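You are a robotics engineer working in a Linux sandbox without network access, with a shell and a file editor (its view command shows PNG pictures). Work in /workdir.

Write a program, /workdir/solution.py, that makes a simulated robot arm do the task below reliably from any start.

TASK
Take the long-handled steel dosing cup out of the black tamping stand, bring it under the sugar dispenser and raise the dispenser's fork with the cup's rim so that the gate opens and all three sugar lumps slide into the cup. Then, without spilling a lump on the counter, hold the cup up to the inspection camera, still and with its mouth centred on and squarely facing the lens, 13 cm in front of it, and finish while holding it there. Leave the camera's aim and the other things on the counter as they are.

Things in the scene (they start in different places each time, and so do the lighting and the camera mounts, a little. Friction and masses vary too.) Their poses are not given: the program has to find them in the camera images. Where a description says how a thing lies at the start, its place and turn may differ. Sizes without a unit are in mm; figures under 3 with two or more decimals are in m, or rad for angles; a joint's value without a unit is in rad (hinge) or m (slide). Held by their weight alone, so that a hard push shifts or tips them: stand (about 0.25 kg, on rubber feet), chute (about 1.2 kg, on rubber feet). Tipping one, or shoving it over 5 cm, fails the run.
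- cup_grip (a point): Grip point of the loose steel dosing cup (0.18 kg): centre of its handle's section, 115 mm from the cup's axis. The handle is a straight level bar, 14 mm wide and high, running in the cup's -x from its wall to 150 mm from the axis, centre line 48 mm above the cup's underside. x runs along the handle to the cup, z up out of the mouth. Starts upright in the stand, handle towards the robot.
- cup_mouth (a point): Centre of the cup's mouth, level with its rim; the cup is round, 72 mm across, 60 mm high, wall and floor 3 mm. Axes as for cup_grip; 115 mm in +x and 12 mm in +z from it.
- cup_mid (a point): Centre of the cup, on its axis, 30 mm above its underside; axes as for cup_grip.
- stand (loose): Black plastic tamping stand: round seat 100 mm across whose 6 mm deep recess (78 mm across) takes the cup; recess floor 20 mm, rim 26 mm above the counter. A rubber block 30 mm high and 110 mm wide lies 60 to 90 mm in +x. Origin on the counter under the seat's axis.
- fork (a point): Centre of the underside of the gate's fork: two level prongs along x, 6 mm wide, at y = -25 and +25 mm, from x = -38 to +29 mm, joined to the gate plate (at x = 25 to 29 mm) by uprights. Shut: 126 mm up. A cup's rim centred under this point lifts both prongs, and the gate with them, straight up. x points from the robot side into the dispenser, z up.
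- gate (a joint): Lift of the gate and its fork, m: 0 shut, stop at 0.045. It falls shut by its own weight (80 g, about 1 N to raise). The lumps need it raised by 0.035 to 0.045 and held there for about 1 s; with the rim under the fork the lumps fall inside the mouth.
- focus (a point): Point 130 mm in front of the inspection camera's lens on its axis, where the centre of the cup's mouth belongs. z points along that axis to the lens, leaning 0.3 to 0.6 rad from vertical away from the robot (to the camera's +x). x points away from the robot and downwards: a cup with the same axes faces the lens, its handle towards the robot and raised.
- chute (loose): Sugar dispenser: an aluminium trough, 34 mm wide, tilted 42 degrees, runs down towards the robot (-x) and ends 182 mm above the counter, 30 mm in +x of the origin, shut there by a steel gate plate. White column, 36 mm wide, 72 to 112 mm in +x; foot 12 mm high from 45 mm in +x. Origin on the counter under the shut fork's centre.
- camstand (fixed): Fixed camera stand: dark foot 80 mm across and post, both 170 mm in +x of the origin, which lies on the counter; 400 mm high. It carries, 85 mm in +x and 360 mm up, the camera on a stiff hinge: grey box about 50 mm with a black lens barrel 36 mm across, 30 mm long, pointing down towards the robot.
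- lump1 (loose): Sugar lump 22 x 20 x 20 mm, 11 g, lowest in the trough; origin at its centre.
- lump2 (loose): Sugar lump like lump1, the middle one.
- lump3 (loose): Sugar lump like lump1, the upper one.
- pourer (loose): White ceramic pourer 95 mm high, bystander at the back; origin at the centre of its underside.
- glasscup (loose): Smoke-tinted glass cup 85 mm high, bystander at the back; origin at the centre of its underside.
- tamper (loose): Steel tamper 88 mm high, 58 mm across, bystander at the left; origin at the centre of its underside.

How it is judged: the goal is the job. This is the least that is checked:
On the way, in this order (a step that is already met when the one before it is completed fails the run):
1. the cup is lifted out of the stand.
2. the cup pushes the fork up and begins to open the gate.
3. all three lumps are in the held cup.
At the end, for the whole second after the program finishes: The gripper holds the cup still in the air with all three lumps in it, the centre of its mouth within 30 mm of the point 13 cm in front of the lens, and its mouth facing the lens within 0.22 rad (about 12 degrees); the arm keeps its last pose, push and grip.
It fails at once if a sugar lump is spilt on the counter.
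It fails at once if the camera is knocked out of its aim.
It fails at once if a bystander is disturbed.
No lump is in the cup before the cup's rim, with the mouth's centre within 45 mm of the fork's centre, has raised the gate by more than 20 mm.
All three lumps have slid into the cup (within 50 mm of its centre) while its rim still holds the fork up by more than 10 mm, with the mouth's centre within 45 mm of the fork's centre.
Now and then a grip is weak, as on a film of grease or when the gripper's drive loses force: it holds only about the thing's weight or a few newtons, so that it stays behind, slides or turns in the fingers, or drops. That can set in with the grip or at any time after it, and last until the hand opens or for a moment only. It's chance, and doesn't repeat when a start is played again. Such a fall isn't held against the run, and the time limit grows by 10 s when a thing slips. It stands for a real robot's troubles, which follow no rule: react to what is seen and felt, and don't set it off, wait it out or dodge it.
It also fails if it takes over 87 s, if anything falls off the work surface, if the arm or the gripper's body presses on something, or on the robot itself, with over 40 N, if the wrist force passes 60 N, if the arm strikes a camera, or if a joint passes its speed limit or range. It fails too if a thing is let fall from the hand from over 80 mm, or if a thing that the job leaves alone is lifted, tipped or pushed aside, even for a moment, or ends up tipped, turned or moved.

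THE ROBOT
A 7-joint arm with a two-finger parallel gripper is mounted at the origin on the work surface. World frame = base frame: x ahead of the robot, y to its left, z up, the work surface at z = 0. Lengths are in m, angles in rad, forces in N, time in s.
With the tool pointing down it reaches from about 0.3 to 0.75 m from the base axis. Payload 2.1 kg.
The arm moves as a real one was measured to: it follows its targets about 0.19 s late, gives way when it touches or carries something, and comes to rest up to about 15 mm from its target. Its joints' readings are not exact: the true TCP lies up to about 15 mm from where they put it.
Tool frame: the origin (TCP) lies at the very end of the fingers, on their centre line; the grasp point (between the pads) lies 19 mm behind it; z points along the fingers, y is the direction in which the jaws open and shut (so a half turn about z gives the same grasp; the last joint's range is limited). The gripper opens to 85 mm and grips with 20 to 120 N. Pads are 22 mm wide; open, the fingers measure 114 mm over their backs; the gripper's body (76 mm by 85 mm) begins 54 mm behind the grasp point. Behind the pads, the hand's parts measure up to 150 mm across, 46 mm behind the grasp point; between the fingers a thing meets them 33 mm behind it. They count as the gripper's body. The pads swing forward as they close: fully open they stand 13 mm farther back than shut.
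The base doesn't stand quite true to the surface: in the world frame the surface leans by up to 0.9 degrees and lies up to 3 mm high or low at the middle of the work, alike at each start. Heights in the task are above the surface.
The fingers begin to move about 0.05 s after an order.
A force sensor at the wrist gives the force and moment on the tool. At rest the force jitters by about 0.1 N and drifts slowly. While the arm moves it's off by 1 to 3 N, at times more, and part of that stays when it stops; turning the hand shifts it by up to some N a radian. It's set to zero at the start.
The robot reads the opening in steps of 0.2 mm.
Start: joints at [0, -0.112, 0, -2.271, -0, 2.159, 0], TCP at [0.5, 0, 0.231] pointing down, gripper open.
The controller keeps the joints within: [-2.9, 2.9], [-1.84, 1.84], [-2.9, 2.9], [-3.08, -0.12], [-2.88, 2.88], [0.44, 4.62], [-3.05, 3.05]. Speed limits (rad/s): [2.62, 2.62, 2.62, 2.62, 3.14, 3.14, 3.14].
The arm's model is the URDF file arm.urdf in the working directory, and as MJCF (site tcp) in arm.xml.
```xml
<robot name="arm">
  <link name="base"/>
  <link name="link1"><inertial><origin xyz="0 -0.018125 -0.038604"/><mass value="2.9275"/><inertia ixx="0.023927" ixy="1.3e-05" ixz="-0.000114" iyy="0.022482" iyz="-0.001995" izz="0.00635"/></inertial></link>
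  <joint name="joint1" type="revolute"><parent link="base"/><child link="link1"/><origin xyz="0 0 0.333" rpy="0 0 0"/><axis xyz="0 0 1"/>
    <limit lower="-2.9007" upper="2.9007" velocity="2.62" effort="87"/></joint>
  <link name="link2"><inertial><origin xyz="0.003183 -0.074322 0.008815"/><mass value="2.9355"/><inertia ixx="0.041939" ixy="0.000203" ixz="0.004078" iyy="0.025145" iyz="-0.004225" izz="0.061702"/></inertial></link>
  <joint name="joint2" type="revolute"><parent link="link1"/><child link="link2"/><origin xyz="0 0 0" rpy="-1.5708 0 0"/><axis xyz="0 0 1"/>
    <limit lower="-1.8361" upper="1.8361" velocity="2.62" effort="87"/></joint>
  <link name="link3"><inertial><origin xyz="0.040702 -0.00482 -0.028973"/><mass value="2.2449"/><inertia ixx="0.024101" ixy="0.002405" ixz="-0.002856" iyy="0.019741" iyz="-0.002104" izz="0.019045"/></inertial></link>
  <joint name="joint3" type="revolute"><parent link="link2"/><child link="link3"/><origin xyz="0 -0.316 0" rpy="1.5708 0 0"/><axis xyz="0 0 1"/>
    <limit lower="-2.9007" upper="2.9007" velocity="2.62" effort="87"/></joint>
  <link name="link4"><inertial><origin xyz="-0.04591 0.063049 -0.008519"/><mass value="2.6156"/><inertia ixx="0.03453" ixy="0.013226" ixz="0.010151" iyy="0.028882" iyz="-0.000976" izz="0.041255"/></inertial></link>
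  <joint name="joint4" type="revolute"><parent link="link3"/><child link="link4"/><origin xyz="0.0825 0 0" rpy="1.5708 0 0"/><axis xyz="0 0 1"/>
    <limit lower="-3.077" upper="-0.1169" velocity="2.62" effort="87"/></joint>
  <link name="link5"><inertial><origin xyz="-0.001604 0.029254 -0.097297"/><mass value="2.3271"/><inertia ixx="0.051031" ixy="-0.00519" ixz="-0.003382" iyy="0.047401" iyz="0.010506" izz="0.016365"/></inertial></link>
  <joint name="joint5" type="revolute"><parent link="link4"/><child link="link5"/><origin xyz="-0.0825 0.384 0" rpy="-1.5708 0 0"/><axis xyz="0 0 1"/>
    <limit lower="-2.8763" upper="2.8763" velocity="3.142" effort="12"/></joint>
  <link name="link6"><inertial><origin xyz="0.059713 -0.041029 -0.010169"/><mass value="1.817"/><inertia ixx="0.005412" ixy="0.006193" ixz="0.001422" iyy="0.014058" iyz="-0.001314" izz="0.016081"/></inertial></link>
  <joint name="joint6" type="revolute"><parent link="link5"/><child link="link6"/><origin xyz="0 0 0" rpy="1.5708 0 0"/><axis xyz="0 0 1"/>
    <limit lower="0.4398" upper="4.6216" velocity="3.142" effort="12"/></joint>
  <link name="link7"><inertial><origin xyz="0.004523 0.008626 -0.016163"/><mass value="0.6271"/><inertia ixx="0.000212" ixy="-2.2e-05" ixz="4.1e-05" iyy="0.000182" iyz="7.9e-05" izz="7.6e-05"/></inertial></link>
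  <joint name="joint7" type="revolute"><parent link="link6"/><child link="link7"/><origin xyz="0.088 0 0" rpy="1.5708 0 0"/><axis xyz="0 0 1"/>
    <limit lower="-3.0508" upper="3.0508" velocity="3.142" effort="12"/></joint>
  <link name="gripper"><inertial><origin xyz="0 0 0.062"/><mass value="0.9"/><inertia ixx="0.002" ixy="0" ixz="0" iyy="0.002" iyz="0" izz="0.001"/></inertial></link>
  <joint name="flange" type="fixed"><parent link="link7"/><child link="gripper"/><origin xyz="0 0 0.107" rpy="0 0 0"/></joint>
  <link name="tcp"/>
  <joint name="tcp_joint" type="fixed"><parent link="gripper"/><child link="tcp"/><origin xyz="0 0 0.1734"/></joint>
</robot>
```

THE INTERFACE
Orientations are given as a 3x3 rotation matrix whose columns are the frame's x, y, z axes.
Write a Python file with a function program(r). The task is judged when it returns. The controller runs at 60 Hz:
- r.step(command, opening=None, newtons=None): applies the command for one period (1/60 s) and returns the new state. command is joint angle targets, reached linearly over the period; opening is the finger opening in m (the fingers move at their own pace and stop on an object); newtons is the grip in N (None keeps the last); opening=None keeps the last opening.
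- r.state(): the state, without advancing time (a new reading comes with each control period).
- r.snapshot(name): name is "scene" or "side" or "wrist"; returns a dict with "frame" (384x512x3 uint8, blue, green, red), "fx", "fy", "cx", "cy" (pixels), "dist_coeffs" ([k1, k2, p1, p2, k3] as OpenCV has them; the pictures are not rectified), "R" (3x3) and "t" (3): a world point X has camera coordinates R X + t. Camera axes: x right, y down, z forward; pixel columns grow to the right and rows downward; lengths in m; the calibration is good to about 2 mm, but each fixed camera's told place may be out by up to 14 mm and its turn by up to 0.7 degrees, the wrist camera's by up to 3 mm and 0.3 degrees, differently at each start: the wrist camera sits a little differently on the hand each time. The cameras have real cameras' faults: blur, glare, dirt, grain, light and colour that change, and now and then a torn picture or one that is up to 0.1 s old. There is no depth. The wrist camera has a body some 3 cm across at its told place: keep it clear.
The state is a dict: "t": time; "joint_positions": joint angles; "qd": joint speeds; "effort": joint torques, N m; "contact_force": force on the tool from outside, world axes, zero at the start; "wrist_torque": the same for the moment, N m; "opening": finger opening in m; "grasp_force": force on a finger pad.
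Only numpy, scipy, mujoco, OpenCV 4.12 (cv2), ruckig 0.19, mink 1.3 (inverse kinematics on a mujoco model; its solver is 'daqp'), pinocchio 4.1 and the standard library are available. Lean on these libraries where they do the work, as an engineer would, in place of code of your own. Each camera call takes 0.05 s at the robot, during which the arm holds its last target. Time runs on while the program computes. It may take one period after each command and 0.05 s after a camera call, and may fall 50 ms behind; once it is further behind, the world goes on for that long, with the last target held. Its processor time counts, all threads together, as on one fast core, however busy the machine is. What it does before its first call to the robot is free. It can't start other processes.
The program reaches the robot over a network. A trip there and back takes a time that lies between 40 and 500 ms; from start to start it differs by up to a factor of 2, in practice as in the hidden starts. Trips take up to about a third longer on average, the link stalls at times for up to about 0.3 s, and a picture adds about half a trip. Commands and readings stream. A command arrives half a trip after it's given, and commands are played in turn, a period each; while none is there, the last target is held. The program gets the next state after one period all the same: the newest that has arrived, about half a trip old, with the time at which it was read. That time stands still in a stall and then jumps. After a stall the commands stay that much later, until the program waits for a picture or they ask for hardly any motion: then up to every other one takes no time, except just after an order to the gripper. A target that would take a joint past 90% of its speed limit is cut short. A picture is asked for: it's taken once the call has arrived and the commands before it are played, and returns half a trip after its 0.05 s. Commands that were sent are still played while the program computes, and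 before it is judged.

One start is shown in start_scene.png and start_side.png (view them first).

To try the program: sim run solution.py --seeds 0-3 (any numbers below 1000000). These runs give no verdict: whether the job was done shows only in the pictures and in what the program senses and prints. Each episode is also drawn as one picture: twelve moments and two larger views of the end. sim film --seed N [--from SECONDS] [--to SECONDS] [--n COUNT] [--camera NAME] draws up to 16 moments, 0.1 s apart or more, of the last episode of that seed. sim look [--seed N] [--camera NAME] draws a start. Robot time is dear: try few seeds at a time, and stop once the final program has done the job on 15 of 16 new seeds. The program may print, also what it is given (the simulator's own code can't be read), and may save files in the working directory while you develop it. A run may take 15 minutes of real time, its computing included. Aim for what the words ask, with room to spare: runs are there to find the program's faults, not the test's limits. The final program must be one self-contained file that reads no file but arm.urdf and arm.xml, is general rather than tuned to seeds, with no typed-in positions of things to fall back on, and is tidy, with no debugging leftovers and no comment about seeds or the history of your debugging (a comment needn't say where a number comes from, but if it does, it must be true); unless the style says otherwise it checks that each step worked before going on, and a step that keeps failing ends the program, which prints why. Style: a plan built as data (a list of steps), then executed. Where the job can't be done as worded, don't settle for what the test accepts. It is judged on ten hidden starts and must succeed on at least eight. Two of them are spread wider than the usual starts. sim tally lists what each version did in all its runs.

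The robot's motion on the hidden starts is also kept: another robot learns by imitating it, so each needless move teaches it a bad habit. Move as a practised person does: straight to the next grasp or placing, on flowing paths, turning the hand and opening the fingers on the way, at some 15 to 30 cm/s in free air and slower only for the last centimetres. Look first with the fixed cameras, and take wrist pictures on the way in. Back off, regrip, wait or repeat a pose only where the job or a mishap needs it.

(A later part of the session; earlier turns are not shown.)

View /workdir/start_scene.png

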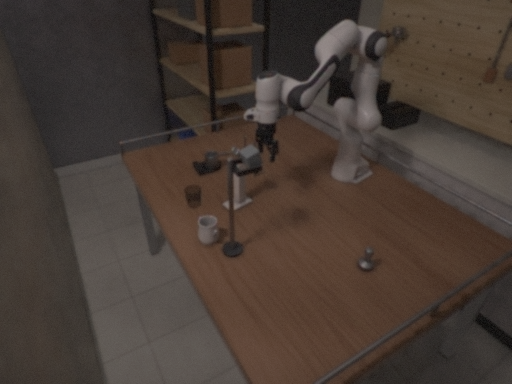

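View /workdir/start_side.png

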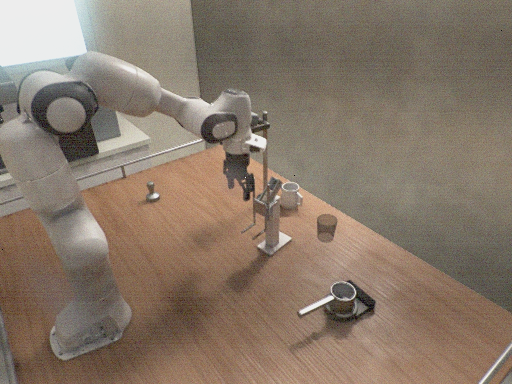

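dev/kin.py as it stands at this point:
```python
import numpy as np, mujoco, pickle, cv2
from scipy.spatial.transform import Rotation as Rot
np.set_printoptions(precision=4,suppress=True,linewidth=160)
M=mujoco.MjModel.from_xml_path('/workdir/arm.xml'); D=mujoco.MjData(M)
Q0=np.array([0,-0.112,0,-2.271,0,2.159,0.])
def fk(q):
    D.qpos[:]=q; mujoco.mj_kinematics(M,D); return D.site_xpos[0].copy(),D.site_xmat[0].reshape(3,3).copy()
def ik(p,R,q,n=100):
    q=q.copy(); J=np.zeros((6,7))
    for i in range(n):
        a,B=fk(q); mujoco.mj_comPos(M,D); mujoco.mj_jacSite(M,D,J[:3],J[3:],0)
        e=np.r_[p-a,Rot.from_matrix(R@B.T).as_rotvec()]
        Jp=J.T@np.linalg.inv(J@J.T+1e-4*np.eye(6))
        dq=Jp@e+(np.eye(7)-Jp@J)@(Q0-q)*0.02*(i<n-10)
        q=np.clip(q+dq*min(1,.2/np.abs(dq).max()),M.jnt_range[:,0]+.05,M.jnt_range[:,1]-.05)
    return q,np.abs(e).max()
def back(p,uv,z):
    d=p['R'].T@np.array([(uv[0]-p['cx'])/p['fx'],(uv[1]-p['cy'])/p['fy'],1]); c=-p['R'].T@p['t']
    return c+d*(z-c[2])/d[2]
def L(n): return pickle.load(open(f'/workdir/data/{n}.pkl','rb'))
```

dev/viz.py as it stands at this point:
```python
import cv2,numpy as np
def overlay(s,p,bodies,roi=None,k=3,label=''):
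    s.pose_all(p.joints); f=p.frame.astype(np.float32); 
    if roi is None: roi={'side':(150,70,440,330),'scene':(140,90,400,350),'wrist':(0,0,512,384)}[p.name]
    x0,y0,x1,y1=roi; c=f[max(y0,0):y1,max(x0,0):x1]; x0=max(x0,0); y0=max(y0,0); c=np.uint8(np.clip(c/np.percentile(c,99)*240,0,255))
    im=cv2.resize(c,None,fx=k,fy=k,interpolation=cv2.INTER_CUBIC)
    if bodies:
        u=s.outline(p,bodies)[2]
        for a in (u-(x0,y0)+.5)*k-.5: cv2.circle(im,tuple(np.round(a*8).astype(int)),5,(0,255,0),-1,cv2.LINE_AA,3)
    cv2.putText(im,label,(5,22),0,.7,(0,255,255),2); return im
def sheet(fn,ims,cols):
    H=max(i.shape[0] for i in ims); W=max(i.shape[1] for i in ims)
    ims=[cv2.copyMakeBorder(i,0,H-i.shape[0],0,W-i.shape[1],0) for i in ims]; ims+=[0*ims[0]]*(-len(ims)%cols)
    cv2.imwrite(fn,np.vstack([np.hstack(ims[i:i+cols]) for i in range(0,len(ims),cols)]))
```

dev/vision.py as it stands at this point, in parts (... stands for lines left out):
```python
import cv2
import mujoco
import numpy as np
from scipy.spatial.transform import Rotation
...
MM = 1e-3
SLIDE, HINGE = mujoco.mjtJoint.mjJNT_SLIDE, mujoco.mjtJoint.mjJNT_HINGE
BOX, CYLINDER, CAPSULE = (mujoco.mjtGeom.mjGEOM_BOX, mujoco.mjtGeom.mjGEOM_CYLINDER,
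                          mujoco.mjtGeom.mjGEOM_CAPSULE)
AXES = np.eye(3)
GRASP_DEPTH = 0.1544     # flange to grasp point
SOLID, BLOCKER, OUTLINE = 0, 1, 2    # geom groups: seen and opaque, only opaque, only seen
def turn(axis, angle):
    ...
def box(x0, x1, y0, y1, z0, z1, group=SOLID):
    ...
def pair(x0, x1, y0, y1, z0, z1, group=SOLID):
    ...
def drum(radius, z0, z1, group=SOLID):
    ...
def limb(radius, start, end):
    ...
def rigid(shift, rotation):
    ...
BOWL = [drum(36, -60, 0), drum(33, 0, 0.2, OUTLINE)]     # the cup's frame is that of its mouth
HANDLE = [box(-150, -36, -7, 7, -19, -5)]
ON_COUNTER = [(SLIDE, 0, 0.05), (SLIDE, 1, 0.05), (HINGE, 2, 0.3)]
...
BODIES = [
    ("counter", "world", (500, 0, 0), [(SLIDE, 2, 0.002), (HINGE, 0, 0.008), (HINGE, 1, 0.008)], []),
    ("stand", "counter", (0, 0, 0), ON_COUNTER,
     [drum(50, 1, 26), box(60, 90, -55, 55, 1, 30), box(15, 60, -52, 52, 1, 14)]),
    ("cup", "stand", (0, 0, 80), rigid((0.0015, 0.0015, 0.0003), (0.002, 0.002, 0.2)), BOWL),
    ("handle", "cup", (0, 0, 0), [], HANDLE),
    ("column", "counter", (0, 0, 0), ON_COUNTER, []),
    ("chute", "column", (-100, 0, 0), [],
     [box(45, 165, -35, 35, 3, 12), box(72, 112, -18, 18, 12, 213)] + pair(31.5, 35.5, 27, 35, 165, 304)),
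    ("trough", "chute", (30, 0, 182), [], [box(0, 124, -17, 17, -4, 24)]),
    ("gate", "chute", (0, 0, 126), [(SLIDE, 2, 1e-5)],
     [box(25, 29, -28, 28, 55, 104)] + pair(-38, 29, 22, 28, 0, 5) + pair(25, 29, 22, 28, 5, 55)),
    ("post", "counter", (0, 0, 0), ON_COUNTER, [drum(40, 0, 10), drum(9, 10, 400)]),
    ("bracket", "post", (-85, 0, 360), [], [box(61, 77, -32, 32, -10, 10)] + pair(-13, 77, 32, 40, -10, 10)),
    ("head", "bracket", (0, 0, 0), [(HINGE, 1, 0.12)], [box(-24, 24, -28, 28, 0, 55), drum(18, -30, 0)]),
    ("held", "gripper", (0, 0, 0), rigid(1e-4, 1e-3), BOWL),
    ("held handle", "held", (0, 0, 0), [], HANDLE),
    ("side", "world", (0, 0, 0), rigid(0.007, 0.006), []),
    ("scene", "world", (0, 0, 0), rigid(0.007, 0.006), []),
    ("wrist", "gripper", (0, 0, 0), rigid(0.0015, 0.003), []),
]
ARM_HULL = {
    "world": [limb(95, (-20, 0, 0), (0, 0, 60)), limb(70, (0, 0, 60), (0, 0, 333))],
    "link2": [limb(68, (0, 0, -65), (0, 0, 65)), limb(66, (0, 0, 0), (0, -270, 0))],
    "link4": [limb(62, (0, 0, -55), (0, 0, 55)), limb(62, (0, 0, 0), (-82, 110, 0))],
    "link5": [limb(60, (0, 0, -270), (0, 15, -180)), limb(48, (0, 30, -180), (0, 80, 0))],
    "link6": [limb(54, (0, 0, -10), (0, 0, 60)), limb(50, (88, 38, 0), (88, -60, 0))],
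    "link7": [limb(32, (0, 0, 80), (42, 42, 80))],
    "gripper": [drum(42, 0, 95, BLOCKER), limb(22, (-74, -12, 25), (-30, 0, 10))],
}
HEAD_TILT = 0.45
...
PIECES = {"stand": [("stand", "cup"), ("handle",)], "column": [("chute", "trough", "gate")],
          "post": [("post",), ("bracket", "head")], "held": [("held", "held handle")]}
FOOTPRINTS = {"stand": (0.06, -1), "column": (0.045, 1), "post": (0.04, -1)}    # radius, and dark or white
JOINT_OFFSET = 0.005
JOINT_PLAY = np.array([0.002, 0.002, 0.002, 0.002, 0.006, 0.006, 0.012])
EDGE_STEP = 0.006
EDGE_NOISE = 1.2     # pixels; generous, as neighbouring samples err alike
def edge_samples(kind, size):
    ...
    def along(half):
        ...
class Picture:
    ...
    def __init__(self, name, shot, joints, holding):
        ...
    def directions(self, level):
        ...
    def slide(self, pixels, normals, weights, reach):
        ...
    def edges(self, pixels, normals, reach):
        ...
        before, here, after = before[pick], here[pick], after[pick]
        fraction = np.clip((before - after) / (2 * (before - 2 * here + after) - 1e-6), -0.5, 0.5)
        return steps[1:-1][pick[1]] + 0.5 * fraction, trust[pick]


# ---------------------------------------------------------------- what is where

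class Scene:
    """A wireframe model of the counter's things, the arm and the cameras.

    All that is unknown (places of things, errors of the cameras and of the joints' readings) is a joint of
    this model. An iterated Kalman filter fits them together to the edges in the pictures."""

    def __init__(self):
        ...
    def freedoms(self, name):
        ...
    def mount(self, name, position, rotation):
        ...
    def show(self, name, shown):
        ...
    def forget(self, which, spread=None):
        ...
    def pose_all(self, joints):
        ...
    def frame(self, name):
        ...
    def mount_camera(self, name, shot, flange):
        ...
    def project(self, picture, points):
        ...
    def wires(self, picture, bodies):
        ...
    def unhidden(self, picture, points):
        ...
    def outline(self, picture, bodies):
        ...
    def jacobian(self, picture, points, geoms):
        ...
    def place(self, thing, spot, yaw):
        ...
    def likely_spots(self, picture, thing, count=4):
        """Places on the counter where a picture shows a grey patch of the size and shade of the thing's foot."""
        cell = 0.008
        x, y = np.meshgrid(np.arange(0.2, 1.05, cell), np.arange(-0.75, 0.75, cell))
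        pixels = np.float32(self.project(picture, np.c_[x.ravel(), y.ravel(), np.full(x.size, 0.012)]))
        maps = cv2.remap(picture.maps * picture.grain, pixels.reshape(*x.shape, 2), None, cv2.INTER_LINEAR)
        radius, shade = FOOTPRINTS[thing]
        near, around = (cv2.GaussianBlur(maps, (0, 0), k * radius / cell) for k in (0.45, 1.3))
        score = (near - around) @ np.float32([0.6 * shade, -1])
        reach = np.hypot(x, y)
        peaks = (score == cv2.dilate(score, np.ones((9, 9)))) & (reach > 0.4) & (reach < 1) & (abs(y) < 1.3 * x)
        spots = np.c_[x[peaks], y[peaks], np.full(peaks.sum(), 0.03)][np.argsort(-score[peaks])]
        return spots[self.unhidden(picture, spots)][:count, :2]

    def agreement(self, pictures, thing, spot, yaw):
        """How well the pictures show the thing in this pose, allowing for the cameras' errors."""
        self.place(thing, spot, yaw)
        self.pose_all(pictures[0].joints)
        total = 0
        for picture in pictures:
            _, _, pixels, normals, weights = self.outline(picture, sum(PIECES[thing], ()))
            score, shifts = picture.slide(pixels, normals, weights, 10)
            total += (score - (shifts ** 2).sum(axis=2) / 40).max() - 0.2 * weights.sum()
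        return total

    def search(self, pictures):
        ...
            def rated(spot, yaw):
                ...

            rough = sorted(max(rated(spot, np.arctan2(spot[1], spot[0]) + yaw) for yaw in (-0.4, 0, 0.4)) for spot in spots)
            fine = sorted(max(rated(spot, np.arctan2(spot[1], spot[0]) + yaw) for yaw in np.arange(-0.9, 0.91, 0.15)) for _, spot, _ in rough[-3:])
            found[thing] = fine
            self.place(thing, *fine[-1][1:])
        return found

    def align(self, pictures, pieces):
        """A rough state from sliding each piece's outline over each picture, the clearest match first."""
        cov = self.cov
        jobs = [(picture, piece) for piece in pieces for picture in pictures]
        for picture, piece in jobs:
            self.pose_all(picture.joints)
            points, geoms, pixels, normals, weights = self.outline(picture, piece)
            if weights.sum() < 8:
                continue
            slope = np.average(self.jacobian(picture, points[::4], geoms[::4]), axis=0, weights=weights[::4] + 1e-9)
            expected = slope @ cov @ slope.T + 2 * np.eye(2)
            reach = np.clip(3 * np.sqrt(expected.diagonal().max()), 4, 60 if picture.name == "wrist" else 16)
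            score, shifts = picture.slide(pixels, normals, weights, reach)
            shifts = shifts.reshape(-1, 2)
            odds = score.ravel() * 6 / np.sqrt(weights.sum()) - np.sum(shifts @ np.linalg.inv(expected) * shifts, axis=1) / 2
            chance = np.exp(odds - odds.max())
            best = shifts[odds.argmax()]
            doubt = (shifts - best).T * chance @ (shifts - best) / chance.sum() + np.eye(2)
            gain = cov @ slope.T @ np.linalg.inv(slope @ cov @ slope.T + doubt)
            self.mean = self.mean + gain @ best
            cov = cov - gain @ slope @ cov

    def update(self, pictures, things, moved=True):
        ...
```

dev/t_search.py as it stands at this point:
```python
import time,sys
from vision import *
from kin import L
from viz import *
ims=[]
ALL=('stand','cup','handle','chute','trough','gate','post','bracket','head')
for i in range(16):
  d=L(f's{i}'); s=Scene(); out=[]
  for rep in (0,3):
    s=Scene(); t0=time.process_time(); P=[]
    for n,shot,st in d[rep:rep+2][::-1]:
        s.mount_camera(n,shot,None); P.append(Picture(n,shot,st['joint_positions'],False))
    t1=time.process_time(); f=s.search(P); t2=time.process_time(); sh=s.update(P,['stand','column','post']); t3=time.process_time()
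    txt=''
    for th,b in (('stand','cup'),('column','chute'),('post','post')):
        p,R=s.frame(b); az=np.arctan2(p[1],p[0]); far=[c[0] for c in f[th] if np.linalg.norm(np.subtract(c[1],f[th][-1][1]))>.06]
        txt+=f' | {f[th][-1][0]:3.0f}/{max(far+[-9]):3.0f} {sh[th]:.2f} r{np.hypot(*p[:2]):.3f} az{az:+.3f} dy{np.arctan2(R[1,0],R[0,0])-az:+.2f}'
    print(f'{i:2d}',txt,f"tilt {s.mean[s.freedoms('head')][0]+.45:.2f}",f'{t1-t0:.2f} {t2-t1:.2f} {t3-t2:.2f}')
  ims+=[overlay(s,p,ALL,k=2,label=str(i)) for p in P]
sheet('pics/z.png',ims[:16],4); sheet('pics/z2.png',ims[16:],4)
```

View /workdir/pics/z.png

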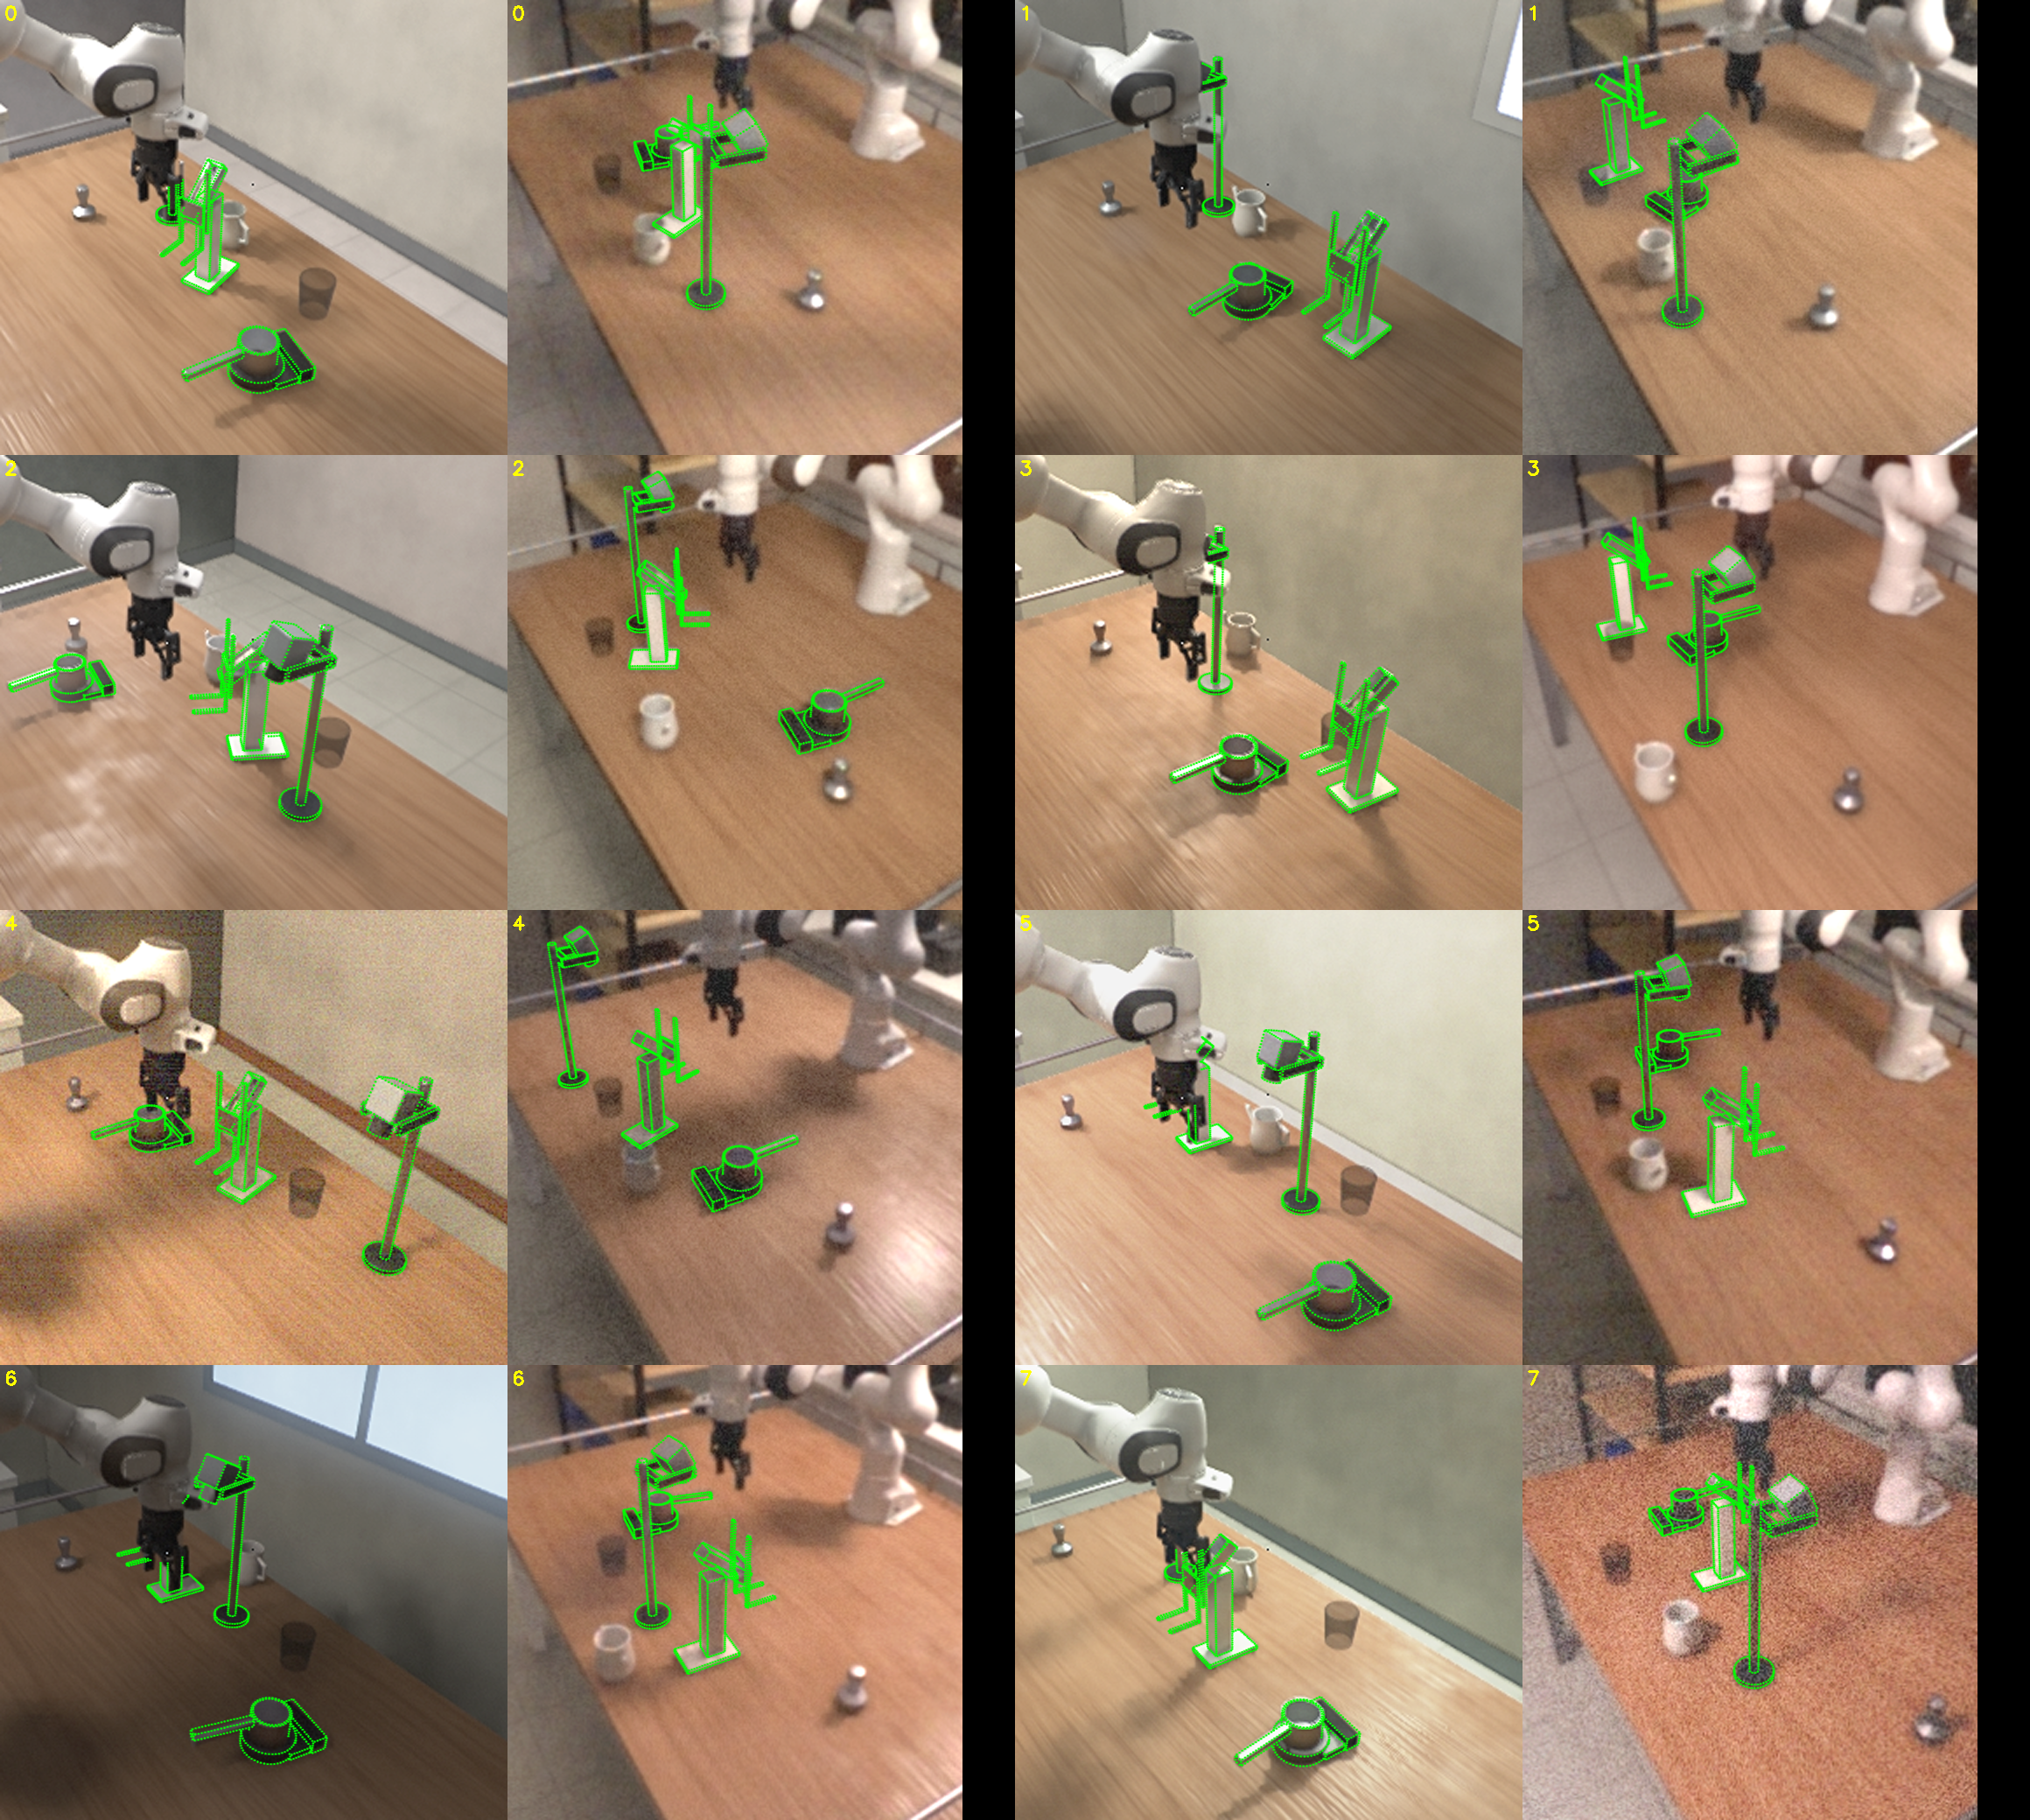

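```bash
cd /workdir; python - <<'E'
s=open('dev/vision.py').read()
a=s.index("        near, around = ("); b=s.index("        reach = np.hypot(x, y)")
s=s[:a]+'''        patch = cv2.GaussianBlur(maps @ np.float32([0.6 * shade, -1]), (0, 0), 0.45 * radius / cell)
        score = cv2.morphologyEx(patch, cv2.MORPH_TOPHAT, np.ones((25, 25)))
'''+s[b:]
s=s.replace("peaks = (score == cv2.dilate(score, np.ones((9, 9))))","peaks = (patch == cv2.dilate(patch, np.ones((9, 9))))")
a=s.index("    def agreement("); b=s.index("    def align(")
s=s[:a]+'''    def rate(self, pictures, thing, spot, yaw, reach):
        """How well the pictures show the thing near this pose: (score, x, y, yaw), the place put right."""
        self.place(thing, spot, yaw)
        self.pose_all(pictures[0].joints)
        views = []
        for picture in pictures:
            _, _, pixels, normals, weights = self.outline(picture, sum(PIECES[thing], ()))
            score, shifts = picture.slide(pixels, normals, weights, reach)
            score = score - 2 * (shifts ** 2).sum(axis=2) / reach ** 2 - 0.2 * weights.sum()
            probe = self.project(picture, np.r_[spot, 0.06] + [[0, 0, 0], [0.01, 0, 0], [0, 0.01, 0]])
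            shift = np.linalg.solve((probe[1:] - probe[0]).T / 0.01, shifts.reshape(-1, 2)[score.argmax()])
            views.append((score.max(), *(spot + shift)))
        return sum(view[0] for view in views), *max(views)[1:], yaw

    def search(self, pictures):
        """Find each thing anywhere on the counter. Returns how well each one matches."""
        for thing in FOOTPRINTS:
            self.place(thing, (-9, 0), 0)
        scores = {}
        for thing in FOOTPRINTS:
            self.pose_all(pictures[0].joints)
            spots = distinct(np.vstack([self.likely_spots(picture, thing) for picture in pictures]))
            rough = [max(self.rate(pictures, thing, spot, np.arctan2(spot[1], spot[0]) / 2 + yaw, 18)
                         for yaw in (-0.5, 0, 0.5)) for spot in spots]
            spots = distinct([np.array(match[1:3]) for match in sorted(rough, reverse=True)])[:2]
            allm=[max(self.rate(pictures, thing, spot, yaw, 10) for yaw in np.arange(-1.2, 1.21, 0.15)) for spot in spots]
            score, *spot, yaw = max(allm)
            self.place(thing, spot, yaw)
            scores[thing] = sorted(allm)
        return scores

'''+s[b:]
s=s.replace('''class Scene:''','''def distinct(spots, apart=0.04):
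    kept = []
    for spot in spots:
        if all(np.linalg.norm(spot - other) > apart for other in kept):
            kept.append(spot)
    return kept


class Scene:''')
open('dev/vision.py','w').write(s)
s=open('dev/t_search.py').read()
s=s.replace("np.subtract(c[1],f[th][-1][1])","np.subtract(c[1:3],f[th][-1][1:3])").replace("dy{np.arctan2(R[1,0],R[0,0])-az","yaw{np.arctan2(R[1,0],R[0,0])")
open('dev/t_search.py','w').write(s)
E
export OMP_NUM_THREADS=1 OPENBLAS_NUM_THREADS=1; python dev/t_search.py
cat > dev/t_survey.py <<'E'
from vision import *
from kin import L,fk
from viz import *
import pickle
pics,log=L('survey11'); s=Scene(); P=[]
ALL=('stand','cup','handle','chute','trough','gate','post','bracket','head')
for n,shot,st in pics[:2]:
    s.mount_camera(n,shot,None); P.append(Picture(n,shot,st['joint_positions'],False))
s.search(P); s.update(P,['stand','column','post']); ims=[]; out=[]
t=np.array([a['t'] for c,a in log]); Q=np.array([a['joint_positions'] for c,a in log])
for n,shot,st in pics[2:-2]:
    q=st['joint_positions']; a,B=fk(q); s.mount_camera(n,shot,(a-.1734*B[:,2],B)); p=Picture(n,shot,q,False)
    sh=s.update([p],['stand','column','post']); 
    z=np.zeros(7)
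    for dq in np.diff(Q[t<=st['t']],axis=0): z=np.clip(z+dq/.005,-1,1)
    print({k:round(float(v),2) for k,v in sh.items()},(s.mean[-7:]*1000).round(1),z.round(0))
    ims.append(overlay(s,p,ALL,k=1.3))
print('offsets',s.mean[:7],'wrist',s.mean[s.freedoms('wrist')],'counter',s.mean[s.freedoms('counter')],'side',s.mean[s.freedoms('side')],'scene',s.mean[s.freedoms('scene')],'tilt',s.mean[s.freedoms('head')]+.45)
sheet('pics/z.png',ims,3)
E
python dev/t_survey.py
```

View /workdir/pics/z.png

```text
 0  |  63/ 12 0.53 r0.592 az-0.428 yaw-0.10 |  87/  6 0.50 r0.546 az-0.005 yaw+0.33 |  61/ -9 0.49 r0.766 az+0.372 yaw-0.17 tilt 0.46 0.01 0.76 0.10
 0  |  63/ 11 0.53 r0.592 az-0.428 yaw-0.10 |  87/  6 0.50 r0.546 az-0.004 yaw+0.33 |  60/ -9 0.49 r0.766 az+0.373 yaw-0.17 tilt 0.46 0.02 0.76 0.10
 1  |  63/ 22 0.55 r0.627 az-0.093 yaw+0.07 | 110/ -9 0.49 r0.685 az-0.407 yaw+0.08 |  80/ -9 0.54 r0.854 az+0.328 yaw-0.01 tilt 0.56 0.01 0.65 0.07
 1  |  61/ 24 0.55 r0.626 az-0.095 yaw+0.07 | 102/ -9 0.49 r0.684 az-0.407 yaw+0.08 |  81/ -9 0.54 r0.853 az+0.328 yaw+0.00 tilt 0.55 0.01 0.76 0.10
 2  |  82/ 12 0.47 r0.595 az+0.616 yaw-0.01 | 115/ -8 0.47 r0.614 az-0.039 yaw-0.55 |  92/  0 0.56 r0.705 az-0.371 yaw-0.16 tilt 0.38 0.01 0.79 0.11
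 2  |  78/ 13 0.46 r0.595 az+0.616 yaw-0.01 | 120/ 15 0.48 r0.614 az-0.040 yaw-0.55 |  93/ -2 0.56 r0.705 az-0.371 yaw-0.16 tilt 0.37 0.02 0.83 0.12
 3  |  66/ 24 0.51 r0.585 az-0.153 yaw-0.06 | 118/ 18 0.47 r0.694 az-0.373 yaw-0.14 |  92/ -9 0.57 r0.774 az+0.262 yaw-0.02 tilt 0.49 0.02 0.84 0.10
 3  |  69/ 24 0.52 r0.585 az-0.151 yaw-0.07 | 121/ 20 0.47 r0.694 az-0.371 yaw-0.14 |  92/ -9 0.57 r0.775 az+0.264 yaw+0.00 tilt 0.49 0.01 0.74 0.10
 4  |  40/ -0 0.44 r0.660 az+0.403 yaw-0.02 |  53/ -9 0.44 r0.595 az-0.062 yaw+0.26 |  66/ -9 0.53 r0.846 az-0.411 yaw+0.01 tilt 0.38 0.01 0.66 0.09
 4  |  45/  6 0.47 r0.664 az+0.406 yaw-0.02 |  57/ -9 0.43 r0.597 az-0.059 yaw+0.26 |  65/ -5 0.51 r0.847 az-0.410 yaw+0.01 tilt 0.38 0.01 0.95 0.08
 5  |  81/ 18 0.56 r0.671 az-0.531 yaw-0.15 |  52/  8 0.43 r0.679 az+0.382 yaw-0.17 |  91/ -9 0.53 r0.756 az-0.121 yaw-0.13 tilt 0.29 0.01 0.64 0.08
 5  |  78/ 19 0.54 r0.670 az-0.530 yaw-0.14 |  57/  5 0.44 r0.676 az+0.384 yaw-0.17 |  84/ -9 0.52 r0.752 az-0.122 yaw-0.13 tilt 0.29 0.01 0.75 0.09
 6  |  77/  4 0.53 r0.623 az-0.415 yaw-0.17 |  59/ 11 0.39 r0.667 az+0.428 yaw-0.08 |  95/ -9 0.55 r0.768 az+0.133 yaw+0.13 tilt 0.49 0.01 0.62 0.07
 6  |  77/  8 0.52 r0.622 az-0.417 yaw-0.17 |  56/ 10 0.39 r0.665 az+0.423 yaw-0.05 |  93/ -9 0.55 r0.766 az+0.131 yaw+0.13 tilt 0.48 0.01 0.60 0.06
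 7  |  67/  2 0.48 r0.602 az-0.498 yaw+0.04 |  87/  6 0.48 r0.479 az+0.031 yaw-0.05 |  48/ -9 0.44 r0.756 az+0.443 yaw-0.08 tilt 0.47 0.01 0.56 0.07
 7  |  68/  0 0.47 r0.602 az-0.500 yaw+0.04 |  88/ -9 0.48 r0.478 az+0.028 yaw-0.06 |  47/ -9 0.44 r0.754 az+0.441 yaw-0.07 tilt 0.46 0.01 0.57 0.07
 8  |  70/ 25 0.49 r0.648 az+0.424 yaw+0.10 |  92/ 17 0.48 r0.662 az-0.494 yaw+0.14 |  71/ -9 0.55 r0.805 az-0.115 yaw-0.07 tilt 0.42 0.01 0.56 0.07
 8  |  70/ 24 0.48 r0.648 az+0.425 yaw+0.10 |  92/ 19 0.48 r0.661 az-0.495 yaw+0.14 |  72/ -9 0.55 r0.804 az-0.115 yaw-0.08 tilt 0.44 0.01 0.58 0.07
 9  |  68/ 12 0.52 r0.556 az-0.458 yaw+0.22 |  99/ 22 0.48 r0.630 az+0.079 yaw+0.29 |  66/ -7 0.50 r0.793 az+0.408 yaw-0.17 tilt 0.40 0.01 0.52 0.06
 9  |  66/ 11 0.53 r0.556 az-0.461 yaw+0.22 | 100/ 23 0.50 r0.629 az+0.077 yaw+0.29 |  68/ -7 0.50 r0.793 az+0.408 yaw-0.17 tilt 0.40 0.01 0.53 0.06
10  |  52/  8 0.53 r0.689 az-0.439 yaw-0.32 |  66/  8 0.51 r0.631 az-0.014 yaw-0.07 |  79/ -9 0.48 r0.872 az+0.291 yaw-0.08 tilt 0.48 0.01 0.57 0.06
10  |  53/  8 0.52 r0.689 az-0.439 yaw-0.32 |  70/ -9 0.51 r0.629 az-0.017 yaw-0.05 |  78/ -9 0.50 r0.871 az+0.291 yaw-0.07 tilt 0.47 0.01 0.54 0.06
11  |  38/  5 0.49 r0.602 az-0.091 yaw+0.38 |  72/ -8 0.46 r0.626 az+0.271 yaw-0.26 |  96/ -9 0.56 r0.863 az-0.459 yaw+0.01 tilt 0.50 0.01 0.52 0.07
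11  |  37/  6 0.48 r0.603 az-0.088 yaw+0.38 |  72/ -9 0.44 r0.627 az+0.274 yaw-0.26 |  98/ -9 0.57 r0.863 az-0.457 yaw+0.01 tilt 0.50 0.01 0.52 0.06
12  |  76/ 12 0.48 r0.570 az-0.320 yaw-0.23 |  96/ -9 0.47 r0.582 az+0.040 yaw-0.01 |  73/ -2 0.51 r0.784 az+0.579 yaw+0.02 tilt 0.38 0.01 0.56 0.07
12  |  78/ 13 0.50 r0.568 az-0.323 yaw-0.15 |  98/ 18 0.47 r0.579 az+0.037 yaw-0.02 |  73/ -4 0.53 r0.780 az+0.579 yaw+0.02 tilt 0.38 0.01 0.65 0.06
13  |  77/ 14 0.53 r0.690 az-0.495 yaw-0.11 | 121/ 12 0.50 r0.569 az-0.134 yaw-0.46 |  69/ -9 0.53 r0.821 az+0.353 yaw+0.09 tilt 0.35 0.01 0.55 0.06
13  |  77/ 15 0.55 r0.690 az-0.493 yaw-0.12 | 119/  9 0.52 r0.570 az-0.131 yaw-0.46 |  62/ -9 0.51 r0.822 az+0.354 yaw+0.09 tilt 0.37 0.01 0.58 0.06
14  |  64/  7 0.50 r0.563 az-0.180 yaw+0.24 | 138/ 13 0.50 r0.642 az-0.496 yaw+0.12 |  75/  0 0.50 r0.750 az+0.212 yaw-0.10 tilt 0.54 0.01 0.70 0.09
14  |  68/ 13 0.51 r0.564 az-0.178 yaw+0.24 | 139/ 31 0.51 r0.643 az-0.493 yaw+0.13 |  74/  2 0.54 r0.752 az+0.214 yaw-0.12 tilt 0.54 0.01 0.82 0.11
15  |  75/ 14 0.45 r0.636 az+0.649 yaw-0.28 | 115/  2 0.53 r0.618 az-0.343 yaw+0.38 |  45/ -9 0.47 r0.669 az+0.104 yaw+0.14 tilt 0.55 0.02 0.86 0.11
15  |  64/  6 0.44 r0.638 az+0.650 yaw-0.26 | 114/ -9 0.52 r0.619 az-0.341 yaw+0.38 |  38/  1 0.45 r0.670 az+0.106 yaw+0.13 tilt 0.54 0.01 0.92 0.11
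{'stand': 0.61, 'column': 0.52, 'post': 0.0} [-0.3  0.4 -0.3 -0.4  1.2 -2.1  7.3] [-1.  1. -1.  1.  1.  1. -1.]
{'stand': 0.55, 'column': 0.43, 'post': 0.63} [-0.2  0.9 -0.3 -0.7  8.1 -1.5 -0.3] [ 1. -1.  1. -1. -1.  1.  1.]
{'stand': 0.58, 'column': 0.45, 'post': 0.44} [-0.5  0.8 -0.8 -0.9  2.5 -0.5 -1.5] [ 1. -1. -1.  1.  1. -1. -1.]
{'stand': 0.47, 'column': 0.51, 'post': 0.0} [-1.3  2.4 -1.6 -1.6  2.6 -0.7 -2.2] [ 1. -1. -1. -1.  1.  1. -1.]
{'stand': 0.4, 'column': 0.47, 'post': 0.0} [ 0.6  2.   0.4 -1.5  1.8 -0.6  0.3] [-1.  1.  1.  1.  1. -1. -1.]
{'stand': 0.0, 'column': 0.58, 'post': 0.0} [ 1.5  2.4  1.2 -1.   3.9  1.5  4.2] [-1.  1.  1.  1.  1. -1. -1.]
{'stand': 0.5, 'column': 0.51, 'post': 0.0} [ 2.   0.9  1.8 -0.7  1.2 -0.8  2.1] [ 1. -1. -1.  1. -1.  1.  1.]
{'stand': 0.51, 'column': 0.51, 'post': 0.52} [ 1.5  1.2  1.5 -1.   2.6 -1.9  2. ] [ 1. -1.  1. -1. -1.  1.  1.]
{'stand': 0.56, 'column': 0.46, 'post': 0.51} [-0.4 -0.5 -0.5  0.4  0.5 -0.7  1.4] [-1. -1. -1. -1.  1. -1. -1.]
{'stand': 0.0, 'column': 0.0, 'post': 0.57} [ 0.8  0.1  0.9  0.5  3.8  8.3 -7.9] [ 1.  1. -1.  1. -1. -1.  1.]
{'stand': 0.0, 'column': 0.0, 'post': 0.58} [ 0.8 -1.2  0.7  1.5  3.6  3.  -2.8] [-1. -1.  1. -1.  1.  1. -1.]
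{'stand': 0.0, 'column': 0.0, 'post': 0.61} [ 0.2 -0.2  0.1  0.4  1.1  0.   6.5] [-1. -1.  1. -1.  1.  1. -1.]
{'stand': 0.0, 'column': 0.0, 'post': 0.58} [-0.1 -0.3  0.3  1.   3.2  4.   4.6] [ 1. -1. -1.  1. -1. -1. -1.]
{'stand': 0.0, 'column': 0.0, 'post': 0.64} [ 0.  -0.1 -0.1  0.1  0.9 -0.5  3. ] [-1.  1.  1. -1.  1.  1.  1.]
{'stand': 0.0, 'column': 0.0, 'post': 0.73} [-0.1 -0.6 -0.1  0.1  1.1  0.1  3.4] [ 1.  1. -1.  1.  1. -1.  1.]
offsets [ 0.0029  0.0049 -0.003  -0.0061  0.0166 -0.001   0.0038] wrist [-0.0016 -0.0035 -0.0006 -0.0001 -0.0027  0.0013] counter [0.0002 0.0024 0.0008] side [-0.0041  0.0074 -0.0026 -0.0021  0.0052  0.0025] scene [ 0.0018  0.0055 -0.0097 -0.0002 -0.0001  0.0004] tilt [0.5072]
```

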